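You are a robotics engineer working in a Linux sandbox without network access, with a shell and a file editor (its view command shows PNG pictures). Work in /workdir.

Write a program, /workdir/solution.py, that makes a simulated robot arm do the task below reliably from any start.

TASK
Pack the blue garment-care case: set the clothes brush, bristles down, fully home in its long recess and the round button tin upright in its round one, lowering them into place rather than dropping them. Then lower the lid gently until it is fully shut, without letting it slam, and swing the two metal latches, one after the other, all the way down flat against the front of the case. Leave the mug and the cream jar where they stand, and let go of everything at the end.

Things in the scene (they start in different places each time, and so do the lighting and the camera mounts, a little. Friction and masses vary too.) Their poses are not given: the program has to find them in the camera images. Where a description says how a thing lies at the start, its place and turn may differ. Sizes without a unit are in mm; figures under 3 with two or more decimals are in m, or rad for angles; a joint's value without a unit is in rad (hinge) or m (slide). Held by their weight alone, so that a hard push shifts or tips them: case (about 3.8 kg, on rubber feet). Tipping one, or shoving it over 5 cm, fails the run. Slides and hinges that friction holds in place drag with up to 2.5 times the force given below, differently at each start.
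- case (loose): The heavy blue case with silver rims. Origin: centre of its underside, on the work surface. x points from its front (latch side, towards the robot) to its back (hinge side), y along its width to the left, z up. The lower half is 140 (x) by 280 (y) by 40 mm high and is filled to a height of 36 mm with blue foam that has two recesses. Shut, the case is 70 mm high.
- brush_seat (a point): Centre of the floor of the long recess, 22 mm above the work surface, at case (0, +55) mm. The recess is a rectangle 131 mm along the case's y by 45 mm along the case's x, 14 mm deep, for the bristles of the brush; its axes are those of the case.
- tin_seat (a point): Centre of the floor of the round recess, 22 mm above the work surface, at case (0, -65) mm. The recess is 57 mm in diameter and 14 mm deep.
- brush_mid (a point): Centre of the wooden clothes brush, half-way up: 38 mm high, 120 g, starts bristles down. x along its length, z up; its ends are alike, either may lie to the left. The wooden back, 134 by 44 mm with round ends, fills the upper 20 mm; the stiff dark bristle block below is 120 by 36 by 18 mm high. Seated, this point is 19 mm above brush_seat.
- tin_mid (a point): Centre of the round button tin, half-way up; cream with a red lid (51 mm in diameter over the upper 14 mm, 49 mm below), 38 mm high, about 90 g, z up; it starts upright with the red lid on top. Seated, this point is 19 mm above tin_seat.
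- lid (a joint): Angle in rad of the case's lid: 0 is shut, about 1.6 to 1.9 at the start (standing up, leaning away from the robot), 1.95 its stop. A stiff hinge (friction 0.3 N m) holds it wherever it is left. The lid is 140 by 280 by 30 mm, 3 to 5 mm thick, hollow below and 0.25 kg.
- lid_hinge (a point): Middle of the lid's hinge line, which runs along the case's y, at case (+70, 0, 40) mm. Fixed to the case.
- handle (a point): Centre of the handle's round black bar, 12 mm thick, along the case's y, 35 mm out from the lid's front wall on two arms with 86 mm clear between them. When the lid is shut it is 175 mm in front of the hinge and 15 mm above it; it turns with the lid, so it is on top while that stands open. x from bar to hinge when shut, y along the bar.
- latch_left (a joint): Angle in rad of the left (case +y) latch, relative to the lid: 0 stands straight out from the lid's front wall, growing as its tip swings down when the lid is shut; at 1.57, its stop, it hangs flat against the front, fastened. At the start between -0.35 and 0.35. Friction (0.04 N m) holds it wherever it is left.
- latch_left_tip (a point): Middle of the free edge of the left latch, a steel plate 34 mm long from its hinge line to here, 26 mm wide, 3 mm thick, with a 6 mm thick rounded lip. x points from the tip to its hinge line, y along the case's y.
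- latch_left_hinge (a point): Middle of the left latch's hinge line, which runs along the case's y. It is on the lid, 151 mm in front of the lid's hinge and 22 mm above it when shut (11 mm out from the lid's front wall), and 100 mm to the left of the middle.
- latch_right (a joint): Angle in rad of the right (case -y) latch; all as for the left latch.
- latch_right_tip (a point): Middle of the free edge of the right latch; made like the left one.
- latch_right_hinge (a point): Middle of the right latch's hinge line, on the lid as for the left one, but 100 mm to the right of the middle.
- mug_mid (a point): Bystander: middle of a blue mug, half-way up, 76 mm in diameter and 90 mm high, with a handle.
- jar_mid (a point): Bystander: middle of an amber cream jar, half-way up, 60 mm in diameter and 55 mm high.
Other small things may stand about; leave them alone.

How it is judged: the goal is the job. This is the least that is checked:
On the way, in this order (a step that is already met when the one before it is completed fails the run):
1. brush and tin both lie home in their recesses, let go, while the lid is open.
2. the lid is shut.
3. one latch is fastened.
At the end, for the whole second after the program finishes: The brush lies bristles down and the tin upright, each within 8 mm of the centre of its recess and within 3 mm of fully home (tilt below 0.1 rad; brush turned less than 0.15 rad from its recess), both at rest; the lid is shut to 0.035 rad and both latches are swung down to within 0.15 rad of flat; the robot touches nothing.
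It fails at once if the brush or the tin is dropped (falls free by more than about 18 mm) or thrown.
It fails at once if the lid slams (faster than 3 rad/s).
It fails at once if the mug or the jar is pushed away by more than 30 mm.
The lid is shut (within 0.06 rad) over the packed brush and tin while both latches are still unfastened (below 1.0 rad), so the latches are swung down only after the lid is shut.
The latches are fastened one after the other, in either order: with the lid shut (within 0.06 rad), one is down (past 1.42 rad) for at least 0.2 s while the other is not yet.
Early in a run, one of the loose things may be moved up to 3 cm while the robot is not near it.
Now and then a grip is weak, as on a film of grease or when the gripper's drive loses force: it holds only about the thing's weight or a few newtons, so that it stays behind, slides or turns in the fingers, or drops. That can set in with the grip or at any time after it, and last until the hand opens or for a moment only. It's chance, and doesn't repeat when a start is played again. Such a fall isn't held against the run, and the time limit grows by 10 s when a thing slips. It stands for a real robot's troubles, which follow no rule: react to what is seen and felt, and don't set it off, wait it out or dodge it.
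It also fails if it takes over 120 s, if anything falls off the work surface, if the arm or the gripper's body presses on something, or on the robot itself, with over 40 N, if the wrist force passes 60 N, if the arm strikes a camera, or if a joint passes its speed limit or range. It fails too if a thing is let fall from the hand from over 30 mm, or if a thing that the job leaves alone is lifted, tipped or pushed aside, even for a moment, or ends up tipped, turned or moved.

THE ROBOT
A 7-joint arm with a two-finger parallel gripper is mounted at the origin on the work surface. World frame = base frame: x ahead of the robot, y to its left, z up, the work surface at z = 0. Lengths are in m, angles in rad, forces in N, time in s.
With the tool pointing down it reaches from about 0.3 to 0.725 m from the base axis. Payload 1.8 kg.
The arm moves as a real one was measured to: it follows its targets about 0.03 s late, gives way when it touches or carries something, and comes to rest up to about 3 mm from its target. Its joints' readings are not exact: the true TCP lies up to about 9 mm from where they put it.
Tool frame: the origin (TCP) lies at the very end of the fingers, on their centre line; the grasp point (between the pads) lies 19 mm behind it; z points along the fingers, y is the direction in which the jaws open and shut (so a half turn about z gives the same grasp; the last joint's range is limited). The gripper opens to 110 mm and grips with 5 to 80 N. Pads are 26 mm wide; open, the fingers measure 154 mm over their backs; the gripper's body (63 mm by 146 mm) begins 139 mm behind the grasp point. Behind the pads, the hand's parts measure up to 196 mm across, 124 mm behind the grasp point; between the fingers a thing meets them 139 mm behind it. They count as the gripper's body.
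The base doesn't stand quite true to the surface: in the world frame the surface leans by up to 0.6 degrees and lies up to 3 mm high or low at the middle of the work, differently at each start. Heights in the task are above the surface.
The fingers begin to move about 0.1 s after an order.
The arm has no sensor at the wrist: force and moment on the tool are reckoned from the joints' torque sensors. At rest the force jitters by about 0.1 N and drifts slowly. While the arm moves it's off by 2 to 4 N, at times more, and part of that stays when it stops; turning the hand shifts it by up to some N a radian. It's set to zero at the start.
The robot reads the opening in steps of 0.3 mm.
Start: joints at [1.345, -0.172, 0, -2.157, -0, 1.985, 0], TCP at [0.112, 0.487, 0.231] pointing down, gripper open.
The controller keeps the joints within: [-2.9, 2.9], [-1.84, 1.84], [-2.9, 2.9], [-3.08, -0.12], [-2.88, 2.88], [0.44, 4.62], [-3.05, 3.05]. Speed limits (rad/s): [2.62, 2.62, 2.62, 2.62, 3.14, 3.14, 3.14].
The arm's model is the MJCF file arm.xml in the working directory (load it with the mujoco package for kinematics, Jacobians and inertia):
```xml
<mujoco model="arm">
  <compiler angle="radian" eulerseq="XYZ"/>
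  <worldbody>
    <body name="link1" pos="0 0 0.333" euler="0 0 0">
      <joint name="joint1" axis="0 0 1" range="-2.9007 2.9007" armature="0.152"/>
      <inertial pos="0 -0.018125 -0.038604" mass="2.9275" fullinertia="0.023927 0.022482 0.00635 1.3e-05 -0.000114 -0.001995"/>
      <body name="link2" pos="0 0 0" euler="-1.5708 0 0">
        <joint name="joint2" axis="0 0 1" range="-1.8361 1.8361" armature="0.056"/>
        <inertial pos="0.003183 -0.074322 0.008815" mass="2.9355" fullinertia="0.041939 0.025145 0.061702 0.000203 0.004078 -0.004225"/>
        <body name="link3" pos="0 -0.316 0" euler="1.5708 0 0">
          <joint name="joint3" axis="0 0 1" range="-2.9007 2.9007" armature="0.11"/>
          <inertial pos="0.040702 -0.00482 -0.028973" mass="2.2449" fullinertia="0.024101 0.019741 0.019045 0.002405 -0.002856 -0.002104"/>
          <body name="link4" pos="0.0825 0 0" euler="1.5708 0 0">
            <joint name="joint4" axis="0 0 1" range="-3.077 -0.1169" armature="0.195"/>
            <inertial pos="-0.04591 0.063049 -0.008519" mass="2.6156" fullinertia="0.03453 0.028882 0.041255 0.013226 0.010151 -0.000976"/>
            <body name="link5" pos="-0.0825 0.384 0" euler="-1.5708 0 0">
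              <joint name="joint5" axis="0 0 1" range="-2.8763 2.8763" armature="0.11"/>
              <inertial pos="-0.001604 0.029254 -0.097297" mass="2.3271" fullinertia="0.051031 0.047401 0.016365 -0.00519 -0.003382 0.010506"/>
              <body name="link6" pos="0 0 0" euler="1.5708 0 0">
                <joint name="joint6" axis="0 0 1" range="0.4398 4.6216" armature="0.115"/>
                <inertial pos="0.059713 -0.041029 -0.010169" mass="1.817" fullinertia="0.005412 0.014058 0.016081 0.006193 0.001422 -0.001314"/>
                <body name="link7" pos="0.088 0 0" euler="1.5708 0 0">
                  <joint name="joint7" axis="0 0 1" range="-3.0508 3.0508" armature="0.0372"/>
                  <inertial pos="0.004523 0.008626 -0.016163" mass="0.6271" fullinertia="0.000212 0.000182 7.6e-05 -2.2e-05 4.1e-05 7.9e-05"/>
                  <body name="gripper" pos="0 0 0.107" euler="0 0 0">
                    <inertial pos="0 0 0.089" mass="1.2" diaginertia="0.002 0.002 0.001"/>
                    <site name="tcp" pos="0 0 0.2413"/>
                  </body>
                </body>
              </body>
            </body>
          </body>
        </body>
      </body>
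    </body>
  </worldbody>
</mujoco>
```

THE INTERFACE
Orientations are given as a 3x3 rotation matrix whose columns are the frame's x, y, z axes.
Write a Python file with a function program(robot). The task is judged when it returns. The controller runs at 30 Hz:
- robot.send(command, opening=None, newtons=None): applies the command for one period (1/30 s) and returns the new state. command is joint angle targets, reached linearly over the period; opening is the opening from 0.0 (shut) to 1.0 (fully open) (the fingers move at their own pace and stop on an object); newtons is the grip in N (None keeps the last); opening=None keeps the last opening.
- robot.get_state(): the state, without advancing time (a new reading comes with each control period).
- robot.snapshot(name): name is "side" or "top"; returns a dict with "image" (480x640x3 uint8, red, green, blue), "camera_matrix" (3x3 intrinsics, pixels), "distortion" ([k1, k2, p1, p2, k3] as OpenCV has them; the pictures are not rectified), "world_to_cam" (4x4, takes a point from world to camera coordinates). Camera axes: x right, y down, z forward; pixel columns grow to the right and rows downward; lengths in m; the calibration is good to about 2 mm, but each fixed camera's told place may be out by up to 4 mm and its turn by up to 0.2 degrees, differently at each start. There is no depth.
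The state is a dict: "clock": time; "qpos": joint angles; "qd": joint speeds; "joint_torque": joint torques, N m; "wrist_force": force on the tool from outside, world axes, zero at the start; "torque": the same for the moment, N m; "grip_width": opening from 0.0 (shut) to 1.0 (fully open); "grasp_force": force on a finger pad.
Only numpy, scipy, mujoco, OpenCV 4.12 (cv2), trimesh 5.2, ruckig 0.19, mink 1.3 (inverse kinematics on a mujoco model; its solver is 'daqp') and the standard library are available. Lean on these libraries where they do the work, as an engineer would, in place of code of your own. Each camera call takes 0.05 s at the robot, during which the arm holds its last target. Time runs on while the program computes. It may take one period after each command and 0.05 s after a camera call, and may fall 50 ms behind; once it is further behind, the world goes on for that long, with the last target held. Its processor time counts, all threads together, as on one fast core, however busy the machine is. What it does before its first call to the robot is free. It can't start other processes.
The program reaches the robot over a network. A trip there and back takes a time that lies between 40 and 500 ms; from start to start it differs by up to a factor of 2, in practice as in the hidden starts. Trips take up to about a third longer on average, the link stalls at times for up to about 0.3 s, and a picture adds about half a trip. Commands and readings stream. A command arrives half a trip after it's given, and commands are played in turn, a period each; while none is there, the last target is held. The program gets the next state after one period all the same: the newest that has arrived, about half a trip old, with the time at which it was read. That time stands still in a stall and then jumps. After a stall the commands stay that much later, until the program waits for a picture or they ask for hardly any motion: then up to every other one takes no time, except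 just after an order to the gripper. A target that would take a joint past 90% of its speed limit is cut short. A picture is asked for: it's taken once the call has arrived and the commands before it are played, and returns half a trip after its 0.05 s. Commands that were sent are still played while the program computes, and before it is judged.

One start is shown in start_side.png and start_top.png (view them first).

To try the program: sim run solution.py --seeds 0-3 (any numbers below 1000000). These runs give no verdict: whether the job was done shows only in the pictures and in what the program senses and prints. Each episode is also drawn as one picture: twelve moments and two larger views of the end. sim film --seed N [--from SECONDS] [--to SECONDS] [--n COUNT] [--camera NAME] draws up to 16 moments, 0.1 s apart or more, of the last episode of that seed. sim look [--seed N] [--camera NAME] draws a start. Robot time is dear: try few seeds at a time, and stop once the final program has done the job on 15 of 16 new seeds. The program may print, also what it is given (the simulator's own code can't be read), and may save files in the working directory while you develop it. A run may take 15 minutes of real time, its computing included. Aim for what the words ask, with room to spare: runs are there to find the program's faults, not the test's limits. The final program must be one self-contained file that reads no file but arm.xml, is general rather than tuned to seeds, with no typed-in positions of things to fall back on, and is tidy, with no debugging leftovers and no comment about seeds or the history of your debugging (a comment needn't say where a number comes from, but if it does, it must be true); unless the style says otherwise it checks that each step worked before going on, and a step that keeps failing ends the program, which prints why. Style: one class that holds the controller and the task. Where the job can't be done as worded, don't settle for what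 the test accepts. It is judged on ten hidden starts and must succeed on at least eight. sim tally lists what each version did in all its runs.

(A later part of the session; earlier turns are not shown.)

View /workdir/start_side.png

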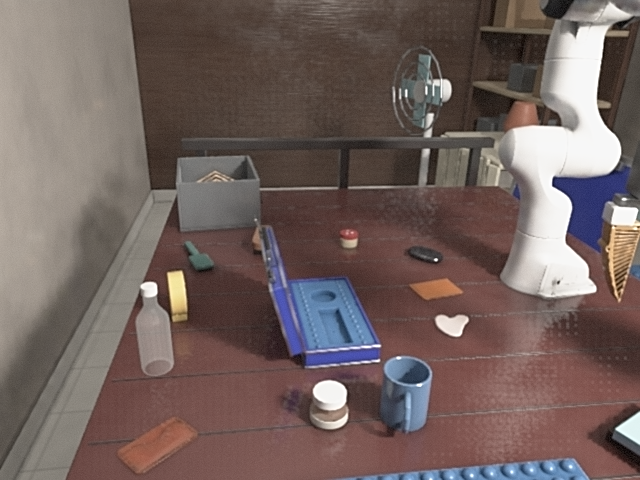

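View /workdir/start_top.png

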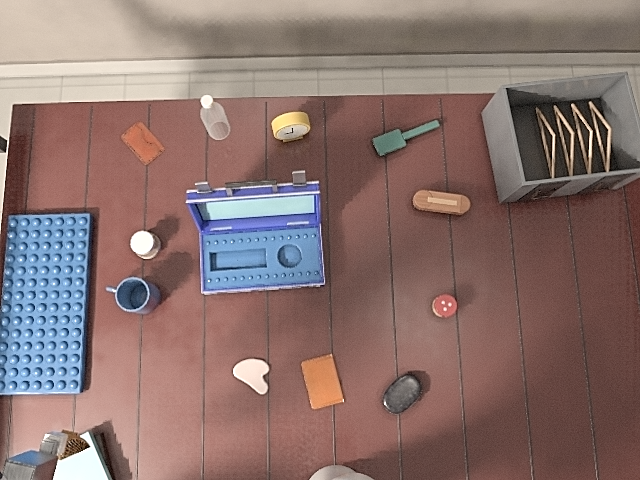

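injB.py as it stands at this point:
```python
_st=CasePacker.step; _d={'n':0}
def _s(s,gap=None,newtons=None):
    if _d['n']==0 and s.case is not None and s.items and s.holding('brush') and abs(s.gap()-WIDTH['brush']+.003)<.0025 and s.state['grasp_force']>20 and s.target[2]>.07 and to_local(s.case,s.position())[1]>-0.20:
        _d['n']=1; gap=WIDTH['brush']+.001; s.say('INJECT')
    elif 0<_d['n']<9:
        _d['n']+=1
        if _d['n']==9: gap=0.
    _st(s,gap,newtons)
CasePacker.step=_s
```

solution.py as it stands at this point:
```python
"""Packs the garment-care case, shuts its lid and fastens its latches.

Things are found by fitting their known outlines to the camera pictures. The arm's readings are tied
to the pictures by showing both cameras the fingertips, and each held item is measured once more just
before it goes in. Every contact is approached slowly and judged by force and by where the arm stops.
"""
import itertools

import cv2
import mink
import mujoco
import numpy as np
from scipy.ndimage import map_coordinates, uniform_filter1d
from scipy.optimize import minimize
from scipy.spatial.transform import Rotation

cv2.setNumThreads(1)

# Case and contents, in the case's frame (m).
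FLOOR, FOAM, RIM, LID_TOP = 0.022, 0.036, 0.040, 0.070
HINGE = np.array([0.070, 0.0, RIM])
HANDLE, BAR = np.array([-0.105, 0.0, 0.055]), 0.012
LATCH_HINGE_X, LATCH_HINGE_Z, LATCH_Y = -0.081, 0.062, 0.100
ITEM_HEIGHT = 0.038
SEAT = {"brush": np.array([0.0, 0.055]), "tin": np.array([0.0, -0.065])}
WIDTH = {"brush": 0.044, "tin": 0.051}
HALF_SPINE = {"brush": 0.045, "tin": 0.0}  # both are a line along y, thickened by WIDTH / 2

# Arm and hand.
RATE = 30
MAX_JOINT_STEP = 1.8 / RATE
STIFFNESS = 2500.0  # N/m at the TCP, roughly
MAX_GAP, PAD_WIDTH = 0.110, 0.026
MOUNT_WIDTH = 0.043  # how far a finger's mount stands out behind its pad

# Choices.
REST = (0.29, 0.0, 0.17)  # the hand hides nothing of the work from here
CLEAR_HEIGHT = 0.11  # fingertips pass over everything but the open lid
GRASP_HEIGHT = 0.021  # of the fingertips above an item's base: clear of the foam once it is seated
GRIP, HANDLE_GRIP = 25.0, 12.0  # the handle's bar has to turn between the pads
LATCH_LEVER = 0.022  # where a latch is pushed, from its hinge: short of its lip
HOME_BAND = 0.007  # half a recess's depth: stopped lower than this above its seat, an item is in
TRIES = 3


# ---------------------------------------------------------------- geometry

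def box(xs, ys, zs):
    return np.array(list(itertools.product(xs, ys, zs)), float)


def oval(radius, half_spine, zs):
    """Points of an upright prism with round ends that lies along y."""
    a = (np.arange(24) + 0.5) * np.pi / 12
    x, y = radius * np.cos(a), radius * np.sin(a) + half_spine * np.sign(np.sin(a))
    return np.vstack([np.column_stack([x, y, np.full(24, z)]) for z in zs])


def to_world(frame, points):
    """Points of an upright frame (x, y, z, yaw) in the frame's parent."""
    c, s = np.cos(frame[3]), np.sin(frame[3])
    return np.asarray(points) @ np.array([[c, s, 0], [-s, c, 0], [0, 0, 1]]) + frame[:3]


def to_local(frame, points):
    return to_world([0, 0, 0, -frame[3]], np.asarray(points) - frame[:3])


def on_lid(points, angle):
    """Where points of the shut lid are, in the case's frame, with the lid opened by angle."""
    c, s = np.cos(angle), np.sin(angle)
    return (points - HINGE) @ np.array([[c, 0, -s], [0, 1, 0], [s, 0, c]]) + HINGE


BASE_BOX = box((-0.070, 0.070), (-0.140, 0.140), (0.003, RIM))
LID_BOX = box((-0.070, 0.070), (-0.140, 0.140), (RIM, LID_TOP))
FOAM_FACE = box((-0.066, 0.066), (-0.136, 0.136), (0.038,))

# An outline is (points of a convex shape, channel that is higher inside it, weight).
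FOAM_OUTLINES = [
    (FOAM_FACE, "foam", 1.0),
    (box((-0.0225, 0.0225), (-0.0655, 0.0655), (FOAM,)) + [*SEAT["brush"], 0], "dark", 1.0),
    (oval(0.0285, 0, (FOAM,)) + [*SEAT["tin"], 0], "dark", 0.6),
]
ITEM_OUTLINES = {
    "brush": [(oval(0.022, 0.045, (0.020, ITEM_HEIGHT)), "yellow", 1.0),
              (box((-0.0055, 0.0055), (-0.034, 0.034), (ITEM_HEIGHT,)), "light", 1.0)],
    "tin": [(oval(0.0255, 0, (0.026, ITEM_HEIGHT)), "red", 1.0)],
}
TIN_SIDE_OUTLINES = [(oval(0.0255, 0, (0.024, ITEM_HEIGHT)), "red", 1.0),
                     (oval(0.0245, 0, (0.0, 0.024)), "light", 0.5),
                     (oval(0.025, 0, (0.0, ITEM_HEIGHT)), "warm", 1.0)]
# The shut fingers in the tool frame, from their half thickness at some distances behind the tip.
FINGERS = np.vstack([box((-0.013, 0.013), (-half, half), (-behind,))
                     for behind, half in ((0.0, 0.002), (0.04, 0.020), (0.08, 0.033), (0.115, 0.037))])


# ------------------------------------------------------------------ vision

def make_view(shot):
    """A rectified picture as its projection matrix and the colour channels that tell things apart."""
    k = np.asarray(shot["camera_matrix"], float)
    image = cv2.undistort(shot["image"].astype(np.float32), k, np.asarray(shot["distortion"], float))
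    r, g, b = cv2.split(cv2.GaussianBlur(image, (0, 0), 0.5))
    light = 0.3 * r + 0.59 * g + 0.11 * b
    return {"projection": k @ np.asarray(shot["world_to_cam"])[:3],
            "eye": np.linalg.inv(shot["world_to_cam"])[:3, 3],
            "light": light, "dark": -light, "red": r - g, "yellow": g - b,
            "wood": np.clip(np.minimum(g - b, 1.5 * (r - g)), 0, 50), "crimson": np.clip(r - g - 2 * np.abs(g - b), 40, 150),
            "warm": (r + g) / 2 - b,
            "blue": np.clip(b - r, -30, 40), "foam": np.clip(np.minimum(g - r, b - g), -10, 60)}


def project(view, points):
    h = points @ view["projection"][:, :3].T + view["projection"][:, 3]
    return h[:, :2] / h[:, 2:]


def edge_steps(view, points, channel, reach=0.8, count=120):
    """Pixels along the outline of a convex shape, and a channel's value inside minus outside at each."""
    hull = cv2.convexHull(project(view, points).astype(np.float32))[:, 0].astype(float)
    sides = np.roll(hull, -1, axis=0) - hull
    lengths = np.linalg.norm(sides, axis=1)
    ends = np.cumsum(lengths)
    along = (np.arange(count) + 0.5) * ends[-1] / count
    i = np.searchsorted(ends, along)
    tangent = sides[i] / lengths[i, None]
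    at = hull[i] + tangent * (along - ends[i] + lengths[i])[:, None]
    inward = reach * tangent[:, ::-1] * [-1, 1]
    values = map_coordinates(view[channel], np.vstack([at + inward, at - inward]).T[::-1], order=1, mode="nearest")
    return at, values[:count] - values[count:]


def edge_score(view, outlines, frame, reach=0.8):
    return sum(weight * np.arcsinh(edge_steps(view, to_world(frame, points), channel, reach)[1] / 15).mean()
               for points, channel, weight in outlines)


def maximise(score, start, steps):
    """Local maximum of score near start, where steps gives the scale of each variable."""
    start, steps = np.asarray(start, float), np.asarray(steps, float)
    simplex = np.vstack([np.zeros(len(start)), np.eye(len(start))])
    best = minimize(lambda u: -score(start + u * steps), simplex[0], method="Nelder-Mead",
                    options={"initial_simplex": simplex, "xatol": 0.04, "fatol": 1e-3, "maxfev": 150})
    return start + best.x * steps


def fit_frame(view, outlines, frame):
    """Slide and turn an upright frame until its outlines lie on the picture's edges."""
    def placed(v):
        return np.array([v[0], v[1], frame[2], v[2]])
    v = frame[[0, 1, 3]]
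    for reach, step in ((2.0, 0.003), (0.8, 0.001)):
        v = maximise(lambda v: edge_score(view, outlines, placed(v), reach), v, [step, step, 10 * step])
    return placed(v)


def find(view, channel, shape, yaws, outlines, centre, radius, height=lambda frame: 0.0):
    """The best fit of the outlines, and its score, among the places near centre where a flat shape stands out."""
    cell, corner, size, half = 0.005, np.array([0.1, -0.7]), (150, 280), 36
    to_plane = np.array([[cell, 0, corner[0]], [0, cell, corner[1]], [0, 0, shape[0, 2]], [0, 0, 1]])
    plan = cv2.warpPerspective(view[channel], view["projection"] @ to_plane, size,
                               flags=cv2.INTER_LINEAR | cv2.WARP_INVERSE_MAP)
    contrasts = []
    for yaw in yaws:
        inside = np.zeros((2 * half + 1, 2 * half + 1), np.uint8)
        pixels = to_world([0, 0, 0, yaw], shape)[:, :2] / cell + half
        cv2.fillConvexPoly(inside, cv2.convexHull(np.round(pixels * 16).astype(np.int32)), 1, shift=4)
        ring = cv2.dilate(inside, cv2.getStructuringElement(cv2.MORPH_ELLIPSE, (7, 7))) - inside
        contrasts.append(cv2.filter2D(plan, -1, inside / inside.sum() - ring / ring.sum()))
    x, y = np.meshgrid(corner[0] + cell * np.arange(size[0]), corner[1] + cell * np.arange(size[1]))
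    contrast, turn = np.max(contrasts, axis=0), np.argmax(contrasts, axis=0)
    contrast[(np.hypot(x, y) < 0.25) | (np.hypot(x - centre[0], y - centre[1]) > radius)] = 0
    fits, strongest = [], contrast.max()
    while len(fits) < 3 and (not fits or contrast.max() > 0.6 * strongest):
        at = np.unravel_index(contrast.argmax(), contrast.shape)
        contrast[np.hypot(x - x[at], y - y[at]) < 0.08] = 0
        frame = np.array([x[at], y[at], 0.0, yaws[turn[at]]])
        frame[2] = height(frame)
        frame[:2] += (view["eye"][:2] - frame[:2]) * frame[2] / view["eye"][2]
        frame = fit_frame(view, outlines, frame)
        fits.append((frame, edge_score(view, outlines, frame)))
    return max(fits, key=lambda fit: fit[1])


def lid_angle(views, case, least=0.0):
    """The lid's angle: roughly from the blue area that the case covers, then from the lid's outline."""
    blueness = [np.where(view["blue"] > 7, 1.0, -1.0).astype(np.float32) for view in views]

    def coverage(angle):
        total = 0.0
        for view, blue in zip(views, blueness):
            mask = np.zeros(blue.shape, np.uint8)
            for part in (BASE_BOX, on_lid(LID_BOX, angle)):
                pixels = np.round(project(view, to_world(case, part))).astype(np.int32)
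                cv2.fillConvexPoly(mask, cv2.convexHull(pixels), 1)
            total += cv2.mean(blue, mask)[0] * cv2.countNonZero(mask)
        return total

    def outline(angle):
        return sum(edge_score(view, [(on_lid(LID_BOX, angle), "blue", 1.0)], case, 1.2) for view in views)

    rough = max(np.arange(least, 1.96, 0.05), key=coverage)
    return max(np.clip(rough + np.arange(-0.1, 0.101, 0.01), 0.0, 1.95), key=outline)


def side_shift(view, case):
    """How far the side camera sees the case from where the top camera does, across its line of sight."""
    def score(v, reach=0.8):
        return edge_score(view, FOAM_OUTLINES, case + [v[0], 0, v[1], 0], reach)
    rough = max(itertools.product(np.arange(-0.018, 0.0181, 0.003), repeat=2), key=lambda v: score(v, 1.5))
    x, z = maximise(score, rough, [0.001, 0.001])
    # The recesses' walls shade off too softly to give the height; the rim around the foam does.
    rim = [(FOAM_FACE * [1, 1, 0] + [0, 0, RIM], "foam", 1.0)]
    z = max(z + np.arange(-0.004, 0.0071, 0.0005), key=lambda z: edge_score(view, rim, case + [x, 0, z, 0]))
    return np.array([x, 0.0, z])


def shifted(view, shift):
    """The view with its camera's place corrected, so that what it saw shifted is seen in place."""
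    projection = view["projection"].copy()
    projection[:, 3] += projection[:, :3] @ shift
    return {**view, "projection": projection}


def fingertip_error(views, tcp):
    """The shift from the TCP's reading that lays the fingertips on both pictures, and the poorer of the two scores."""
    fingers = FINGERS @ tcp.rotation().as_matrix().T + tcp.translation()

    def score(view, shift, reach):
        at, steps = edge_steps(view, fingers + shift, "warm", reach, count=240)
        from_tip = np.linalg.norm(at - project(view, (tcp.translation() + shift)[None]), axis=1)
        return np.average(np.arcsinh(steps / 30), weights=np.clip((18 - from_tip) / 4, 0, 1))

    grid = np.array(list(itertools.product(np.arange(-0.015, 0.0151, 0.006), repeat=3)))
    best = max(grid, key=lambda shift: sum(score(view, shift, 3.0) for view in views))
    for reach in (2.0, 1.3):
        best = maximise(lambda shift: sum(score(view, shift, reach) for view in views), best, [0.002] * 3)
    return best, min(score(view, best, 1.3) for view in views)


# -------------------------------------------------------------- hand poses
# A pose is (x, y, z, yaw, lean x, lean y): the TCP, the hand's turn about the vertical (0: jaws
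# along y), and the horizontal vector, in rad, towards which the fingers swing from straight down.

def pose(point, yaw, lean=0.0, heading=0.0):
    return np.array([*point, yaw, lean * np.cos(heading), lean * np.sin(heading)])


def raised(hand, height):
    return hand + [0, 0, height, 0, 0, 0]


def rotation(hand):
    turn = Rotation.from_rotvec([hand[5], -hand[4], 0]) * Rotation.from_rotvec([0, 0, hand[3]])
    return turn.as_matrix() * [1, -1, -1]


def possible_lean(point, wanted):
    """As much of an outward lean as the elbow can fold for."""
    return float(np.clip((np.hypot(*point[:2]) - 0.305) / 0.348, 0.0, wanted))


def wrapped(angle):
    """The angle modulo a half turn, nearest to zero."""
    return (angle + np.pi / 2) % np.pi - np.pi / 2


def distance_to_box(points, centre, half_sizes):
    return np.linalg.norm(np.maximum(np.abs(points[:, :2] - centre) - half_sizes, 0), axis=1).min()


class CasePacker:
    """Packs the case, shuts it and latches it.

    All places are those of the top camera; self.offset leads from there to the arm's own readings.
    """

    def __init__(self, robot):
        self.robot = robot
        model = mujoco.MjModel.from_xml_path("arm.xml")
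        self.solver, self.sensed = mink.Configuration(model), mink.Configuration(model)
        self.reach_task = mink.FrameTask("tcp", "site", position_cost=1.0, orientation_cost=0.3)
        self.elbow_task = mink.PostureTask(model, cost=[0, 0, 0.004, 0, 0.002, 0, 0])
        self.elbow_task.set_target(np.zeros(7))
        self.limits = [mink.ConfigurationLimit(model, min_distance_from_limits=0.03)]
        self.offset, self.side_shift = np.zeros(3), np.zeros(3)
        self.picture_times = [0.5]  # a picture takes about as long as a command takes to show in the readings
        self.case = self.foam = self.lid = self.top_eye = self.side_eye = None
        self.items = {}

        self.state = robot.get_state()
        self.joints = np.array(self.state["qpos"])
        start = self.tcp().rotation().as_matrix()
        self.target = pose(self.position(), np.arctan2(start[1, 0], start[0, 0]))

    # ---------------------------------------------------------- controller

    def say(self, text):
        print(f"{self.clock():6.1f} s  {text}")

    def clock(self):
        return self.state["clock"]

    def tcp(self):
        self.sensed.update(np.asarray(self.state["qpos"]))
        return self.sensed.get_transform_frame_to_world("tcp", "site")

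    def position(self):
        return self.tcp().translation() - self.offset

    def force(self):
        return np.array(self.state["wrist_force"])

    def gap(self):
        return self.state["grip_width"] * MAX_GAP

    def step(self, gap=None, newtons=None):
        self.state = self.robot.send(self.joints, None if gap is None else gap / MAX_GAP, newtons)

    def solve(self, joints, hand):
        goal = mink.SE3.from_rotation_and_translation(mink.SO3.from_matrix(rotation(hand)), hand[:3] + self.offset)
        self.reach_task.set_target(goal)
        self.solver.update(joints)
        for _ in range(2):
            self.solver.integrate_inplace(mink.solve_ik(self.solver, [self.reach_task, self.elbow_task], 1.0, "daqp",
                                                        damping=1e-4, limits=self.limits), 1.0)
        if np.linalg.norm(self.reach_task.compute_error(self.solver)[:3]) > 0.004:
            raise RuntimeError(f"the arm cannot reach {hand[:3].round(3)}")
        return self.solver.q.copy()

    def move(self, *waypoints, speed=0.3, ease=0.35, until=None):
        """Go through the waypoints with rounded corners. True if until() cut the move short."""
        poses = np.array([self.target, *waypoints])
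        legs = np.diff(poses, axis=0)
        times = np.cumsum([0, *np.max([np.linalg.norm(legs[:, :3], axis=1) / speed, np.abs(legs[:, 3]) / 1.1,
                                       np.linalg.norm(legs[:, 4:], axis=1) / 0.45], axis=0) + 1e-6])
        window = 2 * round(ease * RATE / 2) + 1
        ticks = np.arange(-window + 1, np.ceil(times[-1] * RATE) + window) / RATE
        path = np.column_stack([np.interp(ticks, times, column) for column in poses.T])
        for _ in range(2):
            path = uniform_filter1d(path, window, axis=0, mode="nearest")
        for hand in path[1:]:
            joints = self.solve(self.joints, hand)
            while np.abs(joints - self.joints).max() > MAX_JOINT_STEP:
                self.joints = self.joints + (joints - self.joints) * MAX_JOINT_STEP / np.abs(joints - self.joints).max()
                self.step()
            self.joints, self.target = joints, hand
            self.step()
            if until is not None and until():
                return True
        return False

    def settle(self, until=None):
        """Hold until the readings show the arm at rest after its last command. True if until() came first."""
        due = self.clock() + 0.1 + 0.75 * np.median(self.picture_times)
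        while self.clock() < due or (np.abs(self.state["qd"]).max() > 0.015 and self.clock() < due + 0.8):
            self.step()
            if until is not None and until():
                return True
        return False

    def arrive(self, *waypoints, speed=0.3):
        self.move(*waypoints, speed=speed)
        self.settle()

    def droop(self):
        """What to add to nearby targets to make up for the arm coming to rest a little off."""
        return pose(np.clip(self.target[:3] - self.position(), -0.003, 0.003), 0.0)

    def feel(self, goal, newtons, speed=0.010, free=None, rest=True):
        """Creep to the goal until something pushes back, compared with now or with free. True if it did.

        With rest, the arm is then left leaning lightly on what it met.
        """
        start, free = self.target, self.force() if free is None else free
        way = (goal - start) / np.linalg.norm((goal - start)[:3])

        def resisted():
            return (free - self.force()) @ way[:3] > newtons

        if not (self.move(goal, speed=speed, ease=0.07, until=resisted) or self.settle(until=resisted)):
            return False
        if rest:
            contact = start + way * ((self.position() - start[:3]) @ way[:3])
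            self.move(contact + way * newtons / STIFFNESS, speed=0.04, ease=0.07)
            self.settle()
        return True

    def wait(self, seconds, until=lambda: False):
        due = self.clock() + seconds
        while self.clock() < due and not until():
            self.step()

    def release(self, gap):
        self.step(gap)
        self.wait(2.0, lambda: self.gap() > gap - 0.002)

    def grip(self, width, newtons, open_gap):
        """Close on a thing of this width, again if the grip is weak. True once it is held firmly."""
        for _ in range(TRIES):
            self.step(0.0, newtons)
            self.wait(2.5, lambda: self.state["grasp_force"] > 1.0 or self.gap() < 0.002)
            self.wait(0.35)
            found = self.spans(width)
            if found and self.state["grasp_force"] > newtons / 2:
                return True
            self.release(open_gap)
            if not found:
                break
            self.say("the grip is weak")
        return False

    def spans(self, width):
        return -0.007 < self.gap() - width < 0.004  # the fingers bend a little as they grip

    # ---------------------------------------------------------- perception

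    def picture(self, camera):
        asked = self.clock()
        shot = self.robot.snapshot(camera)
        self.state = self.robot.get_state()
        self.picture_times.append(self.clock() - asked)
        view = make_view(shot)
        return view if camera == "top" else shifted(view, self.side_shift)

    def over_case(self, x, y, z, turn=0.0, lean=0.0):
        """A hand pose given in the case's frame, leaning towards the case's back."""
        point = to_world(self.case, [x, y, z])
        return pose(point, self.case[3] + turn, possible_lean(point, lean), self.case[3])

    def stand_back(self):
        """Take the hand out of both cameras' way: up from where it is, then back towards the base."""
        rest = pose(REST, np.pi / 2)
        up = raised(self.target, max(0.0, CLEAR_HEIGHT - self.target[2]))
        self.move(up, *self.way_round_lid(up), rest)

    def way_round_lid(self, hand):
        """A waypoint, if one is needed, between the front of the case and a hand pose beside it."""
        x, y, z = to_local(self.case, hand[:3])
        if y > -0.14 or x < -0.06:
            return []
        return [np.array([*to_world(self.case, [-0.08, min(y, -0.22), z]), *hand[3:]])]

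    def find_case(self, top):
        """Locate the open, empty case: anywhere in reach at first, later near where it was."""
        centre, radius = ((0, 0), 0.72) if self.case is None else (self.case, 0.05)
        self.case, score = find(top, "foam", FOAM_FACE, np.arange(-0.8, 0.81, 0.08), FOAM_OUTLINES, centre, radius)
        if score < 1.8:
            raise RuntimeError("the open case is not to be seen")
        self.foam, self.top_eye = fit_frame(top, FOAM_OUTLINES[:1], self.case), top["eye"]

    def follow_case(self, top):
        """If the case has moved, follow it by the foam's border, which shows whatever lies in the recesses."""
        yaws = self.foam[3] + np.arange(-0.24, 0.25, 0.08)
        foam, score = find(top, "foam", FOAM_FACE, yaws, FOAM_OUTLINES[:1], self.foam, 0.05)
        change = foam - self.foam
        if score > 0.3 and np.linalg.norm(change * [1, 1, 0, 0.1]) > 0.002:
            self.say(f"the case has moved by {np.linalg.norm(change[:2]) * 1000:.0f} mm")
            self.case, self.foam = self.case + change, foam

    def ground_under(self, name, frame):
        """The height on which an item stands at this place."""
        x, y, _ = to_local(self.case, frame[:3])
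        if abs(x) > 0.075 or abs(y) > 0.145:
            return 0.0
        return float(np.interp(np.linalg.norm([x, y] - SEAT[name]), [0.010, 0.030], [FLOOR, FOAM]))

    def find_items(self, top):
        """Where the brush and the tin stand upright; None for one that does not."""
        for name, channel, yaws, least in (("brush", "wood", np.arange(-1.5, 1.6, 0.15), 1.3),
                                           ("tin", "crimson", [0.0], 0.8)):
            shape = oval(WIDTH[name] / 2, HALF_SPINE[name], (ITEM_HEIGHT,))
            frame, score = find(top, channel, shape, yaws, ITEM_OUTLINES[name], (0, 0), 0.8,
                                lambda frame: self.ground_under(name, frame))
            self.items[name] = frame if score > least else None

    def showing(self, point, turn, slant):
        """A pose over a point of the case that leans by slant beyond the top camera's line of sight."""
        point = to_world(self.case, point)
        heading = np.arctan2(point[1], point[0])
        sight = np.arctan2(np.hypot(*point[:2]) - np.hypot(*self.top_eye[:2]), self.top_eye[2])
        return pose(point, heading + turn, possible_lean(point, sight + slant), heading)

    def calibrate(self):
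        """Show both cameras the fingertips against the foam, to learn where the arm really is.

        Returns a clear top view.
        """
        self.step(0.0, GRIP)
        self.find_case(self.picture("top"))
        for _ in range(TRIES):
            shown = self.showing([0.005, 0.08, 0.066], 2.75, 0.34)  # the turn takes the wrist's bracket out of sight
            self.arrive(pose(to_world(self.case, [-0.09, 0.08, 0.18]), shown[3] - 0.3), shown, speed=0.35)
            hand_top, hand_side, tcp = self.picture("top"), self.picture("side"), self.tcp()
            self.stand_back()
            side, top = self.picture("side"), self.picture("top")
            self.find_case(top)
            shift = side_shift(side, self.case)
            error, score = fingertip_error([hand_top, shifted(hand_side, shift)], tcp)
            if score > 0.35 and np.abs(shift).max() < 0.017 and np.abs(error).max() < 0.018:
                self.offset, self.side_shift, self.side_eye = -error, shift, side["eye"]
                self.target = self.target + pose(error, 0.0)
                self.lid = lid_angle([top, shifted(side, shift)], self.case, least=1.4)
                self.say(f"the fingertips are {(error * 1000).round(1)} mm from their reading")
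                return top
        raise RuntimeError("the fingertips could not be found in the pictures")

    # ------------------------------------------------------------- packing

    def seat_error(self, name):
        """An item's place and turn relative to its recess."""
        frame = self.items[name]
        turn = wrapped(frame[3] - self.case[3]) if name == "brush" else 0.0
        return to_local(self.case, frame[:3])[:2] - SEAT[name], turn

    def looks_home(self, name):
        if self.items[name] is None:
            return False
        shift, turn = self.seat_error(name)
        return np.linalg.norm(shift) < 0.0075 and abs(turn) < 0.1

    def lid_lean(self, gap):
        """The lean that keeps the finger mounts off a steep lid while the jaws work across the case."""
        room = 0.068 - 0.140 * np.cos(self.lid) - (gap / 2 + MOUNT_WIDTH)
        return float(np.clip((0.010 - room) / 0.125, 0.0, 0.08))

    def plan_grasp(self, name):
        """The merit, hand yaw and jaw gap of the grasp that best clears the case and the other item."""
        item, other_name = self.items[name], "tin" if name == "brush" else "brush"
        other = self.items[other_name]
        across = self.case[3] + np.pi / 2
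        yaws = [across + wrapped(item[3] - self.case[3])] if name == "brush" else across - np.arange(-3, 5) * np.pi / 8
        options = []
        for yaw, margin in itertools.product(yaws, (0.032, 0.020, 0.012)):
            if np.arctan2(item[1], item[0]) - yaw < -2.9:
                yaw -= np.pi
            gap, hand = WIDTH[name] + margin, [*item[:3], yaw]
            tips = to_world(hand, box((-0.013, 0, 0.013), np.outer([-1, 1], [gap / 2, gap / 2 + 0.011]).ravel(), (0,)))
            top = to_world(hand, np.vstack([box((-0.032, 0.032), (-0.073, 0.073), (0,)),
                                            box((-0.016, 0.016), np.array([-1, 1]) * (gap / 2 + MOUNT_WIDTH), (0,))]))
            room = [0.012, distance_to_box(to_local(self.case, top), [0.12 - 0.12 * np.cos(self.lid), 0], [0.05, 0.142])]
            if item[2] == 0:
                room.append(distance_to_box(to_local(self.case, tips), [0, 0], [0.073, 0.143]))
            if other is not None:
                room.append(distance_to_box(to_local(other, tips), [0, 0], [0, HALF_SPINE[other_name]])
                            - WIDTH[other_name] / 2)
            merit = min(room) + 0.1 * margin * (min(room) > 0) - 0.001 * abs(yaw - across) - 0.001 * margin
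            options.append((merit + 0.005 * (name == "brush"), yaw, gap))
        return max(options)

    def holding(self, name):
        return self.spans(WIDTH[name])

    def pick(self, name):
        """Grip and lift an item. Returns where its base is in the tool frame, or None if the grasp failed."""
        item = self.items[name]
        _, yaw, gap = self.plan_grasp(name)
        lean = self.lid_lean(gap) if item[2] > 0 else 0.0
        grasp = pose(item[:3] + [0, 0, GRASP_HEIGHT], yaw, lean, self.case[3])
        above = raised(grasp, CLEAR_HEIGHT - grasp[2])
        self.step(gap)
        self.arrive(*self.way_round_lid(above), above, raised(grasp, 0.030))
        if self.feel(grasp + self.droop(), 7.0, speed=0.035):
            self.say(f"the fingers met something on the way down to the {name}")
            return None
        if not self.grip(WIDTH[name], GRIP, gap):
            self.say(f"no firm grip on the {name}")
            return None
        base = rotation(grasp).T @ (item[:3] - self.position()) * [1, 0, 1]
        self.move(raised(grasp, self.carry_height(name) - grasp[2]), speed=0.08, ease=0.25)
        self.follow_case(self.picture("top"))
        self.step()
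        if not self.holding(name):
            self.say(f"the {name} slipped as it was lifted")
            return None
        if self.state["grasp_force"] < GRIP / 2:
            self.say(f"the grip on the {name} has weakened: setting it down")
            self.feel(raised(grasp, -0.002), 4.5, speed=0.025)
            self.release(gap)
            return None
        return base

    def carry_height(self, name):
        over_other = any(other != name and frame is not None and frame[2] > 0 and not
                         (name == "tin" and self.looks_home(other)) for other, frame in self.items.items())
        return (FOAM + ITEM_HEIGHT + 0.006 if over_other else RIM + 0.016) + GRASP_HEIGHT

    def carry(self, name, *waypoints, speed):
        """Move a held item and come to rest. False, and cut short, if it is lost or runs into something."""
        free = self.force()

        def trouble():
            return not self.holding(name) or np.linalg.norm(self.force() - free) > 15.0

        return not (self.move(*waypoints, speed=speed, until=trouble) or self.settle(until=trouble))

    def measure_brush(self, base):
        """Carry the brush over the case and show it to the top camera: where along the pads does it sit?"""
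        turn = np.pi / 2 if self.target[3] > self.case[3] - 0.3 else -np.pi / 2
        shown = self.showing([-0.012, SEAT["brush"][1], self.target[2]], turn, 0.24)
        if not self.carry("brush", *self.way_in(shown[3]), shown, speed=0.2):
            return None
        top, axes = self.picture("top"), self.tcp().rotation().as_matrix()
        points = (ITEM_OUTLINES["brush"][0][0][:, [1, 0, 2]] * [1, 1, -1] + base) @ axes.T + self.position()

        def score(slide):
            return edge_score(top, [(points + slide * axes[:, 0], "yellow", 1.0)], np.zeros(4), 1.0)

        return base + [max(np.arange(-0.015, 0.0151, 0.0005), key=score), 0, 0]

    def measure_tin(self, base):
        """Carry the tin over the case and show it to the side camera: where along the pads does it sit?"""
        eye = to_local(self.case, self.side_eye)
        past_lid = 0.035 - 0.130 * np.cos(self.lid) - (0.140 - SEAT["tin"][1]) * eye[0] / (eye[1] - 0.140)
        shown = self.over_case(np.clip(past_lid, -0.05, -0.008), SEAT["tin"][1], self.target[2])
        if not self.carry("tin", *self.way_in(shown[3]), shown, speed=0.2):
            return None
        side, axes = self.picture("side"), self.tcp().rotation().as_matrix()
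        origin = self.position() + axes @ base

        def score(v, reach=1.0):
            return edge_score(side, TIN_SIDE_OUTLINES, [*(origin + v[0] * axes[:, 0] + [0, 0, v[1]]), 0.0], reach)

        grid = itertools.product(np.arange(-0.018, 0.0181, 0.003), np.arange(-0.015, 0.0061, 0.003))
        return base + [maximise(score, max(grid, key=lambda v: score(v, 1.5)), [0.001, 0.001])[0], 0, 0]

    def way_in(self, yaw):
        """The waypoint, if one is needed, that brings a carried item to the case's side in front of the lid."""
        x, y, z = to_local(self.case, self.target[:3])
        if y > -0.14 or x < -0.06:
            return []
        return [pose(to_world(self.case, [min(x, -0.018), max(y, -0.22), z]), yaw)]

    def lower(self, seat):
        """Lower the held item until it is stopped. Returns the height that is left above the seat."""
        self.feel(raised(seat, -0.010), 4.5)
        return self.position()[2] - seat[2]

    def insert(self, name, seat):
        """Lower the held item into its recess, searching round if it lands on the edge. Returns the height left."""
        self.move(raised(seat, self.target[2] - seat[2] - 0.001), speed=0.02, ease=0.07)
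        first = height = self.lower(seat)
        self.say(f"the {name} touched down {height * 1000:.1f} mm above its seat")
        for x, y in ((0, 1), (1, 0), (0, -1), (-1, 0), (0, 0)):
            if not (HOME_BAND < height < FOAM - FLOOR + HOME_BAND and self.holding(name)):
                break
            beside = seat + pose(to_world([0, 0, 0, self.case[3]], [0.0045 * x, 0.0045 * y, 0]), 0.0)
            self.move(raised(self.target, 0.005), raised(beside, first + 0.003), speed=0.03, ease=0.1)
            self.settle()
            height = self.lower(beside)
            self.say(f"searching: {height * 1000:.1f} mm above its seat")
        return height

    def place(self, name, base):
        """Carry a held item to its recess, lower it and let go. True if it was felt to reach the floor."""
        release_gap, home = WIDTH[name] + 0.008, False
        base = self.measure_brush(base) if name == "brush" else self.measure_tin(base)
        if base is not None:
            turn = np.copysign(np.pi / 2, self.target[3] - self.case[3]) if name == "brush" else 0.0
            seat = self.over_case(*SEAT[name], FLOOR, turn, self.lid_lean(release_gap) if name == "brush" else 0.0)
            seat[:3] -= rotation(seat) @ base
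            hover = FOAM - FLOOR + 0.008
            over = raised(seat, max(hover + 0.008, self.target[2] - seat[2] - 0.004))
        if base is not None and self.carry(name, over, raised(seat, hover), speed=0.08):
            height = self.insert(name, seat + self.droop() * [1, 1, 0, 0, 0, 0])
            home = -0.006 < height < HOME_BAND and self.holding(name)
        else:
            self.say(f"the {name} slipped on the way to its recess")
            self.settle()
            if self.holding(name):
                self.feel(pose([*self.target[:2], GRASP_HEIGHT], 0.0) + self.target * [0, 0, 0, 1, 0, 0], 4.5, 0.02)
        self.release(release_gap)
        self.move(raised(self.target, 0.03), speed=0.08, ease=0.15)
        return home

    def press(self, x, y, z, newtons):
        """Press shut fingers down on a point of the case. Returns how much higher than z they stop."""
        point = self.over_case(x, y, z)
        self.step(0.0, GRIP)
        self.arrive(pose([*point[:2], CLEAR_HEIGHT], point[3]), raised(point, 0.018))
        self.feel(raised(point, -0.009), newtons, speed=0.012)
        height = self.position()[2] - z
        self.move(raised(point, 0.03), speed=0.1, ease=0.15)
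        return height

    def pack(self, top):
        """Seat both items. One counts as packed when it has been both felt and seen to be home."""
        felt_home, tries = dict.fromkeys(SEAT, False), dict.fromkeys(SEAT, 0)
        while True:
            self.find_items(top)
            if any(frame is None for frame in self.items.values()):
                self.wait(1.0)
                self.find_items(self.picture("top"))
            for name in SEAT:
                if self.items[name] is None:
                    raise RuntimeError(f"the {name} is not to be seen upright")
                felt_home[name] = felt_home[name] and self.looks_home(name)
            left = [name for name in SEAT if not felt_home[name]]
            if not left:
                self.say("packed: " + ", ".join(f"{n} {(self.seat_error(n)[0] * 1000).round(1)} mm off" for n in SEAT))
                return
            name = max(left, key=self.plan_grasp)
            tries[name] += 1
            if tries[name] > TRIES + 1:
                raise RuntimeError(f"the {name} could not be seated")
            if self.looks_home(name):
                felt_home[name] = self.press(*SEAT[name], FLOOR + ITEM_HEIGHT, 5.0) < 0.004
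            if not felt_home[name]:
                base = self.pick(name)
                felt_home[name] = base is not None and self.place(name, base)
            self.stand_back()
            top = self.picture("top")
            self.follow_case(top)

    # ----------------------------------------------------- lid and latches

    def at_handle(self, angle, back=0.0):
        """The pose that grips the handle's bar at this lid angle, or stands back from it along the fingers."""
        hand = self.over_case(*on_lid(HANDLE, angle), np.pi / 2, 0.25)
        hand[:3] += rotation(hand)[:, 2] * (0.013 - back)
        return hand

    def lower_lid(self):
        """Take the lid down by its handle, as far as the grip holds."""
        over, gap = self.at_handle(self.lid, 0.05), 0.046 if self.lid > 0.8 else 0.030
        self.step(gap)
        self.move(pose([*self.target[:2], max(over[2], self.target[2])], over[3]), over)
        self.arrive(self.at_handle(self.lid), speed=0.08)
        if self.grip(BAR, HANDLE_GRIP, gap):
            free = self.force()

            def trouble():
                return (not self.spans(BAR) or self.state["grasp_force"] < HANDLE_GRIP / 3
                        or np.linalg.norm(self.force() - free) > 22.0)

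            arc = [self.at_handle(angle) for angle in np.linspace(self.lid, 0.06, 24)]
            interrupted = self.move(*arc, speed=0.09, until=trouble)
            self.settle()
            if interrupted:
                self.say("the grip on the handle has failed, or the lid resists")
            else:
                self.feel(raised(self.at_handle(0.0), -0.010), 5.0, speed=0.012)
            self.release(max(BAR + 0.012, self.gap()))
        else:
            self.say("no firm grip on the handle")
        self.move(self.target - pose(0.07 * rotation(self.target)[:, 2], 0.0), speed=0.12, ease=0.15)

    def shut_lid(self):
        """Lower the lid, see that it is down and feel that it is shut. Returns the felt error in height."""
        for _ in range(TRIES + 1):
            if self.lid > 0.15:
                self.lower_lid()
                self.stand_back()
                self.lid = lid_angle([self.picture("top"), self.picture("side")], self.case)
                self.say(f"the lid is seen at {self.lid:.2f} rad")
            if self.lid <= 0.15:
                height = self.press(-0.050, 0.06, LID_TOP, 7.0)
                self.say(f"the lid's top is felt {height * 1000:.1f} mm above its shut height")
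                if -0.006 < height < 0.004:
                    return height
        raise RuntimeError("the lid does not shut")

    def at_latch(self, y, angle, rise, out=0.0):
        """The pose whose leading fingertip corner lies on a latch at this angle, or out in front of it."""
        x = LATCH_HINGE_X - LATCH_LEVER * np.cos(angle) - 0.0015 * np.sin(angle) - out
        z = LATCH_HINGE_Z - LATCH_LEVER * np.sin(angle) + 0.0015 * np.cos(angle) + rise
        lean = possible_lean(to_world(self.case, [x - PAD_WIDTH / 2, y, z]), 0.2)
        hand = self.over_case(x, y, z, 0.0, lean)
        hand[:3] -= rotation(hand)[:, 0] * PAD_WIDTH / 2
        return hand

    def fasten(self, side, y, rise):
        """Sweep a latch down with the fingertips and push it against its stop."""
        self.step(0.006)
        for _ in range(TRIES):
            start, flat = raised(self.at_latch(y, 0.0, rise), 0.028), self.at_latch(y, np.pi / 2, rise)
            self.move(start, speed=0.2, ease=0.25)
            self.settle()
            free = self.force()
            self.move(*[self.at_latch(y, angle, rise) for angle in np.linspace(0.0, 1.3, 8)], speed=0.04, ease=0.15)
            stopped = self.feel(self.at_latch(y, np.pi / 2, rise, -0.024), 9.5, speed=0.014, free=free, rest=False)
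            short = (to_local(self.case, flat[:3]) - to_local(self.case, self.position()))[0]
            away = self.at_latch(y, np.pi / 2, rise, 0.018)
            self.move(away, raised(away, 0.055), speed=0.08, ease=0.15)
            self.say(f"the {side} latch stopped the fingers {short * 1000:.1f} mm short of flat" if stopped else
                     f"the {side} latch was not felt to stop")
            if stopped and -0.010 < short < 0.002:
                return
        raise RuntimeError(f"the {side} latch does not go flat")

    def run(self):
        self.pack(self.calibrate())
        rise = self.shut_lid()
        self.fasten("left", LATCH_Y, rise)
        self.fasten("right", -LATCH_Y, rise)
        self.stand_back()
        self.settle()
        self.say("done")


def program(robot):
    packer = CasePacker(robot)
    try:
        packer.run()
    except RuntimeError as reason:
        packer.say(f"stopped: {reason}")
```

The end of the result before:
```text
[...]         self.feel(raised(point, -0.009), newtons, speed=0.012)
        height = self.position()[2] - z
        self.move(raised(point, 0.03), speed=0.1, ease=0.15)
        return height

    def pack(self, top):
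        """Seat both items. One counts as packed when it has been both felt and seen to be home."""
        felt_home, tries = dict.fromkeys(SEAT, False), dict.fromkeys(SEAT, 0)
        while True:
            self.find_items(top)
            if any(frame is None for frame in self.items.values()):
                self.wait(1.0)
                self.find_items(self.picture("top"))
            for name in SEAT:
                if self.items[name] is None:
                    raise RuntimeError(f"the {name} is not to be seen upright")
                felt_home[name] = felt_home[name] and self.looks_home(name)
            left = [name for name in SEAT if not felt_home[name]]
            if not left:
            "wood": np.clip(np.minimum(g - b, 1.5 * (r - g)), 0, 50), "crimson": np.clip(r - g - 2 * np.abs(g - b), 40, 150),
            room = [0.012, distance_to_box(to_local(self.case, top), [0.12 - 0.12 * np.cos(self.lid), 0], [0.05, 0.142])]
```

```bash
cd /workdir; python - <<'E'
s=open('solution.py').read()
def rep(a,b):
    global s
    assert s.count(a)==1,a
    s=s.replace(a,b)
def between(a,b,new):
    global s
    i=s.index(a); j=s.index(b,i); s=s[:i]+new+s[j:]
between('    return {"projection": k @','\n\ndef project','''    return {
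        "projection": k @ np.asarray(shot["world_to_cam"])[:3],
        "eye": np.linalg.inv(shot["world_to_cam"])[:3, 3],
        "light": light,
        "dark": -light,
        "red": r - g,
        "yellow": g - b,
        "warm": (r + g) / 2 - b,
        "blue": np.clip(b - r, -30, 40),
        "foam": np.clip(np.minimum(g - r, b - g), -10, 60),
        "wood": np.clip(np.minimum(g - b, 1.5 * (r - g)), 0, 50),
        "crimson": np.clip(r - g - 2 * np.abs(g - b), 40, 150),
    }
''')
between('    def plan_grasp(','    def holding','''    def room_for_hand(self, name, yaw, gap):
        """How far the open hand, down over an item, stays from the lid, the case and the other item."""
        hand = [*self.items[name][:3], yaw]
        sides = np.array([-1, 1])
        tips = to_world(hand, box((-0.013, 0, 0.013), [*sides * gap / 2, *sides * (gap / 2 + 0.011)], (0,)))
        body = to_world(hand, np.vstack([box(sides * 0.032, sides * 0.073, (0,)),
                                         box(sides * 0.016, sides * (gap / 2 + MOUNT_WIDTH), (0,))]))
        room = [distance_to_box(to_local(self.case, body), [0.12 - 0.12 * np.cos(self.lid), 0], [0.05, 0.142])]
        if hand[2] == 0:
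            room.append(distance_to_box(to_local(self.case, tips), [0, 0], [0.073, 0.143]))
        other = OTHER[name]
        room.append(distance_to_box(to_local(self.items[other], tips), [0, 0], [0, HALF_SPINE[other]])
                    - WIDTH[other] / 2)
        return min(room)

    def plan_grasp(self, name):
        """The merit, hand yaw and jaw gap of the best grasp: enough room first, then wide jaws and little turning."""
        item, across = self.items[name], self.case[3] + np.pi / 2
        yaws = [across + wrapped(item[3] - self.case[3])] if name == "brush" else across - np.arange(-3, 5) * np.pi / 8
        options = []
        for yaw, margin in itertools.product(yaws, (0.032, 0.020, 0.012)):
            if np.arctan2(item[1], item[0]) - yaw < -2.9:  # beyond the last joint's range
                yaw -= np.pi
            room = min(self.room_for_hand(name, yaw, WIDTH[name] + margin), 0.012)
            merit = room + margin * (0.1 if room > 0 else -0.001) - 0.001 * abs(yaw - across)
            merit += 0.005 * (name == "brush")  # packed second, it would have to pass over the tin
            options.append((merit, yaw, WIDTH[name] + margin))
        return max(options)

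''')
rep('WIDTH = {','OTHER = {"brush": "tin", "tin": "brush"}\nWIDTH = {')
between('        over_other = any(','        return (FOAM + ITEM','''        """The fingertips' height at which a held item clears the rim, and the other item if that is in the way."""
        over_other = self.items[OTHER[name]][2] > 0 and not (name == "tin" and self.looks_home("brush"))
''')
rep('''        if self.items[name] is None:
            return False
        shift''','''        shift''')
between('    def place(','    def press(','''    def bring_over_recess(self, name, base, release_gap):
        """Carry a held item to just above its recess. Returns the pose that seats it, or None if it was lost."""
        if name == "brush":
            base = self.measure_brush(base)
            turn, lean = np.copysign(np.pi / 2, self.target[3] - self.case[3]), self.lid_lean(release_gap)
        else:
            base = self.measure_tin(base)
            turn, lean = 0.0, 0.0
        if base is None:
            return None
        seat = self.over_case(*SEAT[name], FLOOR, turn, lean)
        seat[:3] -= rotation(seat) @ base
        hover = FOAM - FLOOR + 0.008
        over = raised(seat, max(hover + 0.008, self.target[2] - seat[2] - 0.004))
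        if not self.carry(name, over, raised(seat, hover), speed=0.08):
            return None
        return seat + self.droop() * [1, 1, 0, 0, 0, 0]

    def place(self, name, base):
        """Put a held item into its recess and let go. True if it was felt to reach the floor."""
        release_gap, home = WIDTH[name] + 0.008, False
        seat = self.bring_over_recess(name, base, release_gap)
        if seat is not None:
            home = -0.006 < self.insert(name, seat) < HOME_BAND and self.holding(name)
        else:
            self.say(f"the {name} slipped on the way to its recess")
            self.settle()
            if self.holding(name):
                self.feel(pose([*self.target[:2], GRASP_HEIGHT - 0.005], self.target[3]), 4.5, speed=0.02)
        self.release(release_gap)
        self.move(raised(self.target, 0.03), speed=0.08, ease=0.15)
        return home

''')
rep('''        self.move(pose([*self.target[:2], max(over[2], self.target[2])], over[3]), over)
        self.arrive(self.at_handle(self.lid), speed=0.08)
        if self.grip(''','''        self.arrive(pose([*self.target[:2], max(over[2], self.target[2])], over[3]), over)
        if not self.feel(self.at_handle(self.lid), 8.0, speed=0.04) and self.grip(''')
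rep('self.at_handle(self.lid, 0.05)','self.at_handle(self.lid, 0.045)')
rep('''                self.joints = self.joints + (joints - self.joints) * MAX_JOINT_STEP / np.abs(joints - self.joints).max()
''','''                rest = joints - self.joints
                self.joints = self.joints + rest * MAX_JOINT_STEP / np.abs(rest).max()
''')
rep('''        self.follow_case(self.picture("top"))
        self.step()
''','''        self.follow_case(self.picture("top"))
        self.wait(0.05)
''')
rep('''        points = (ITEM_OUTLINES["brush"][0][0][:, [1, 0, 2]] * [1, 1, -1] + base) @ axes.T + self.position()
''','''        in_hand = BRUSH_BACK[:, [1, 0, 2]] * [1, 1, -1] + base
        points = in_hand @ axes.T + self.position()
''')
rep('''[(oval(0.022, 0.045, (0.020, ITEM_HEIGHT)), "yellow", 1.0),
''','''[(BRUSH_BACK, "yellow", 1.0),
''')
rep('''(box((-0.0055, 0.0055), (-0.034, 0.034), (ITEM_HEIGHT,)), "light", 1.0)],''','''(BRUSH_INLAY, "light", 1.0)],''')
rep('''
# An outline is''','''BRUSH_BACK = oval(0.022, 0.045, (0.020, ITEM_HEIGHT))
BRUSH_INLAY = box((-0.0055, 0.0055), (-0.034, 0.034), (ITEM_HEIGHT,))

# An outline is''')
rep('''"yellow", 1.0),
              (BRUSH_INLAY''','''"yellow", 1.0), (BRUSH_INLAY''')
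rep('''        """Carry the tin over the case and show it to the side camera: where along the pads does it sit?"""
''','''        """Carry the tin over the case and show it to the side camera: where along the pads does it sit?"""
        # Stop far enough in front that the open lid does not hide it.
''')
open('solution.py','w').write(s)
E
cat > injA.py <<'E'
_st=CasePacker.step; _d={'n':0}
def _s(s,gap=None,newtons=None):
    if _d['n']==0 and s.case is not None and s.spans(BAR) and s.state['grasp_force']>10 and s.target[2]<.15:
        _d['n']=1; gap=.022; s.say('INJECT')
    _st(s,gap,newtons)
CasePacker.step=_s
E
sed -i 's/>-0.20:/>-0.19:/; s/+.001; s.say/+.006; s.say/' injB.py; sed -i 's/>0.045:/>-0.06:/; s/+.001; s.say/+.006; s.say/' injC.py
cat > injD.py <<'E'
_ins=CasePacker.insert; _d={'n':0}
def _i(s,name,seat):
    if name=='tin' and not _d['n']:
        _d['n']=1; seat=seat+pose(to_world([0,0,0,s.case[3]],[.010,-.004,0]),0.)
        s.move(raised(seat,s.target[2]-seat[2]),speed=.02); return s.lower(seat)
    return _ins(s,name,seat)
CasePacker.insert=_i
E
i=11; for n in A B C D; do cat solution.py inj$n.py wrap.py > dbg$n.py; sim run dbg$n.py --seeds $i > o$n.txt 2>&1 & i=$((i+1)); done; wait; cat oA.txt oB.txt oC.txt oD.txt
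```

```text
seed 11: ran (92.2 s, 0.78 s of it while the program computed)
  peaks (forces smoothed over 0.04 s; joint_speed as a share of its limit): {'wrist_N': 17.7, 'joint_speed': 0.55}
  printed:
       7.9 s  the fingertips are [-7.5  2.6  0.5] mm from their reading
      23.8 s  the brush touched down -1.1 mm above its seat
      42.3 s  the tin touched down -2.8 mm above its seat
      46.2 s  packed: brush [-0.   0.5] mm off, tin [ 1.8 -0.3] mm off
      53.2 s  INJECT
      54.5 s  the grip on the handle has failed, or the lid resists
      57.6 s  the lid is seen at 0.50 rad
      68.8 s  the lid is seen at 0.06 rad
      74.8 s  the lid's top is felt 0.6 mm above its shut height
      80.8 s  the left latch stopped the fingers -3.2 mm short of flat
      87.4 s  the right latch stopped the fingers -2.2 mm short of flat
      90.1 s  done
    data/run_1799219662162.pkl trip 0.35 case [ 0.476  0.044  0.    -0.233] side [ 0.00929124  0.         -0.0017371 ]
seed 11 drawn, picture: /workdir/pics/film_30_11.png
1 run
seed 12: ran (59.44 s, 1.27 s of it while the program computed)
  peaks (forces smoothed over 0.04 s; joint_speed as a share of its limit): {'wrist_N': 56.3, 'joint_speed': 0.55}
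  printed:
       8.1 s  the fingertips are [-3.   4.7 -3.2] mm from their reading
      16.4 s  INJECT
      16.8 s  the brush slipped on the way to its recess
      32.0 s  the tin slipped on the way to its recess
      52.5 s  the brush touched down 0.1 mm above its seat
      57.3 s  stopped: the tin is not to be seen upright
    data/run_1799219628491.pkl trip 0.33 case [ 0.54   0.106  0.    -0.164] side [0.00327487 0.         0.00366053]
seed 12 drawn, picture: /workdir/pics/film_29_12.png
1 run
seed 13: ran (98.34 s, 0.87 s of it while the program computed)
  peaks (forces smoothed over 0.04 s; joint_speed as a share of its limit): {'wrist_N': 14.66, 'joint_speed': 0.57}
  printed:
       7.9 s  the fingertips are [ 4.7  6.1 -2.8] mm from their reading
      17.2 s  INJECT
      17.7 s  the brush slipped on the way to its recess
      37.2 s  the tin touched down 0.8 mm above its seat
      55.9 s  the brush touched down -0.6 mm above its seat
      59.3 s  packed: brush [-7.1  1.2] mm off, tin [0.7 0.3] mm off
      74.7 s  the lid is seen at 0.05 rad
      80.7 s  the lid's top is felt 2.3 mm above its shut height
      86.8 s  the left latch stopped the fingers -3.0 mm short of flat
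      93.3 s  the right latch stopped the fingers -2.8 mm short of flat
      96.2 s  done
    data/run_1799219688347.pkl trip 0.4 case [ 0.536  0.139  0.    -0.121] side [-0.00614775  0.          0.00541434]
seed 13 drawn, picture: /workdir/pics/film_28_13.png
1 run
seed 14: ran (94.23 s, 1.06 s of it while the program computed)
  peaks (forces smoothed over 0.04 s; joint_speed as a share of its limit): {'wrist_N': 19.64, 'joint_speed': 0.56}
  printed:
       8.0 s  the fingertips are [-4.3  7.4 -2.1] mm from their reading
      23.6 s  the brush touched down -0.4 mm above its seat
      54.8 s  packed: brush [-1.7  1.1] mm off, tin [ 1.5 -0.2] mm off
      70.4 s  the lid is seen at 0.03 rad
      76.2 s  the lid's top is felt 1.0 mm above its shut height
      82.7 s  the left latch stopped the fingers -4.1 mm short of flat
      89.5 s  the right latch stopped the fingers -2.0 mm short of flat
      91.9 s  done
    data/run_1799219664457.pkl trip 0.46 case [0.531 0.027 0.    0.185] side [0.00534711 0.         0.00191541]
seed 14 drawn, picture: /workdir/pics/film_31_14.png
1 run
```

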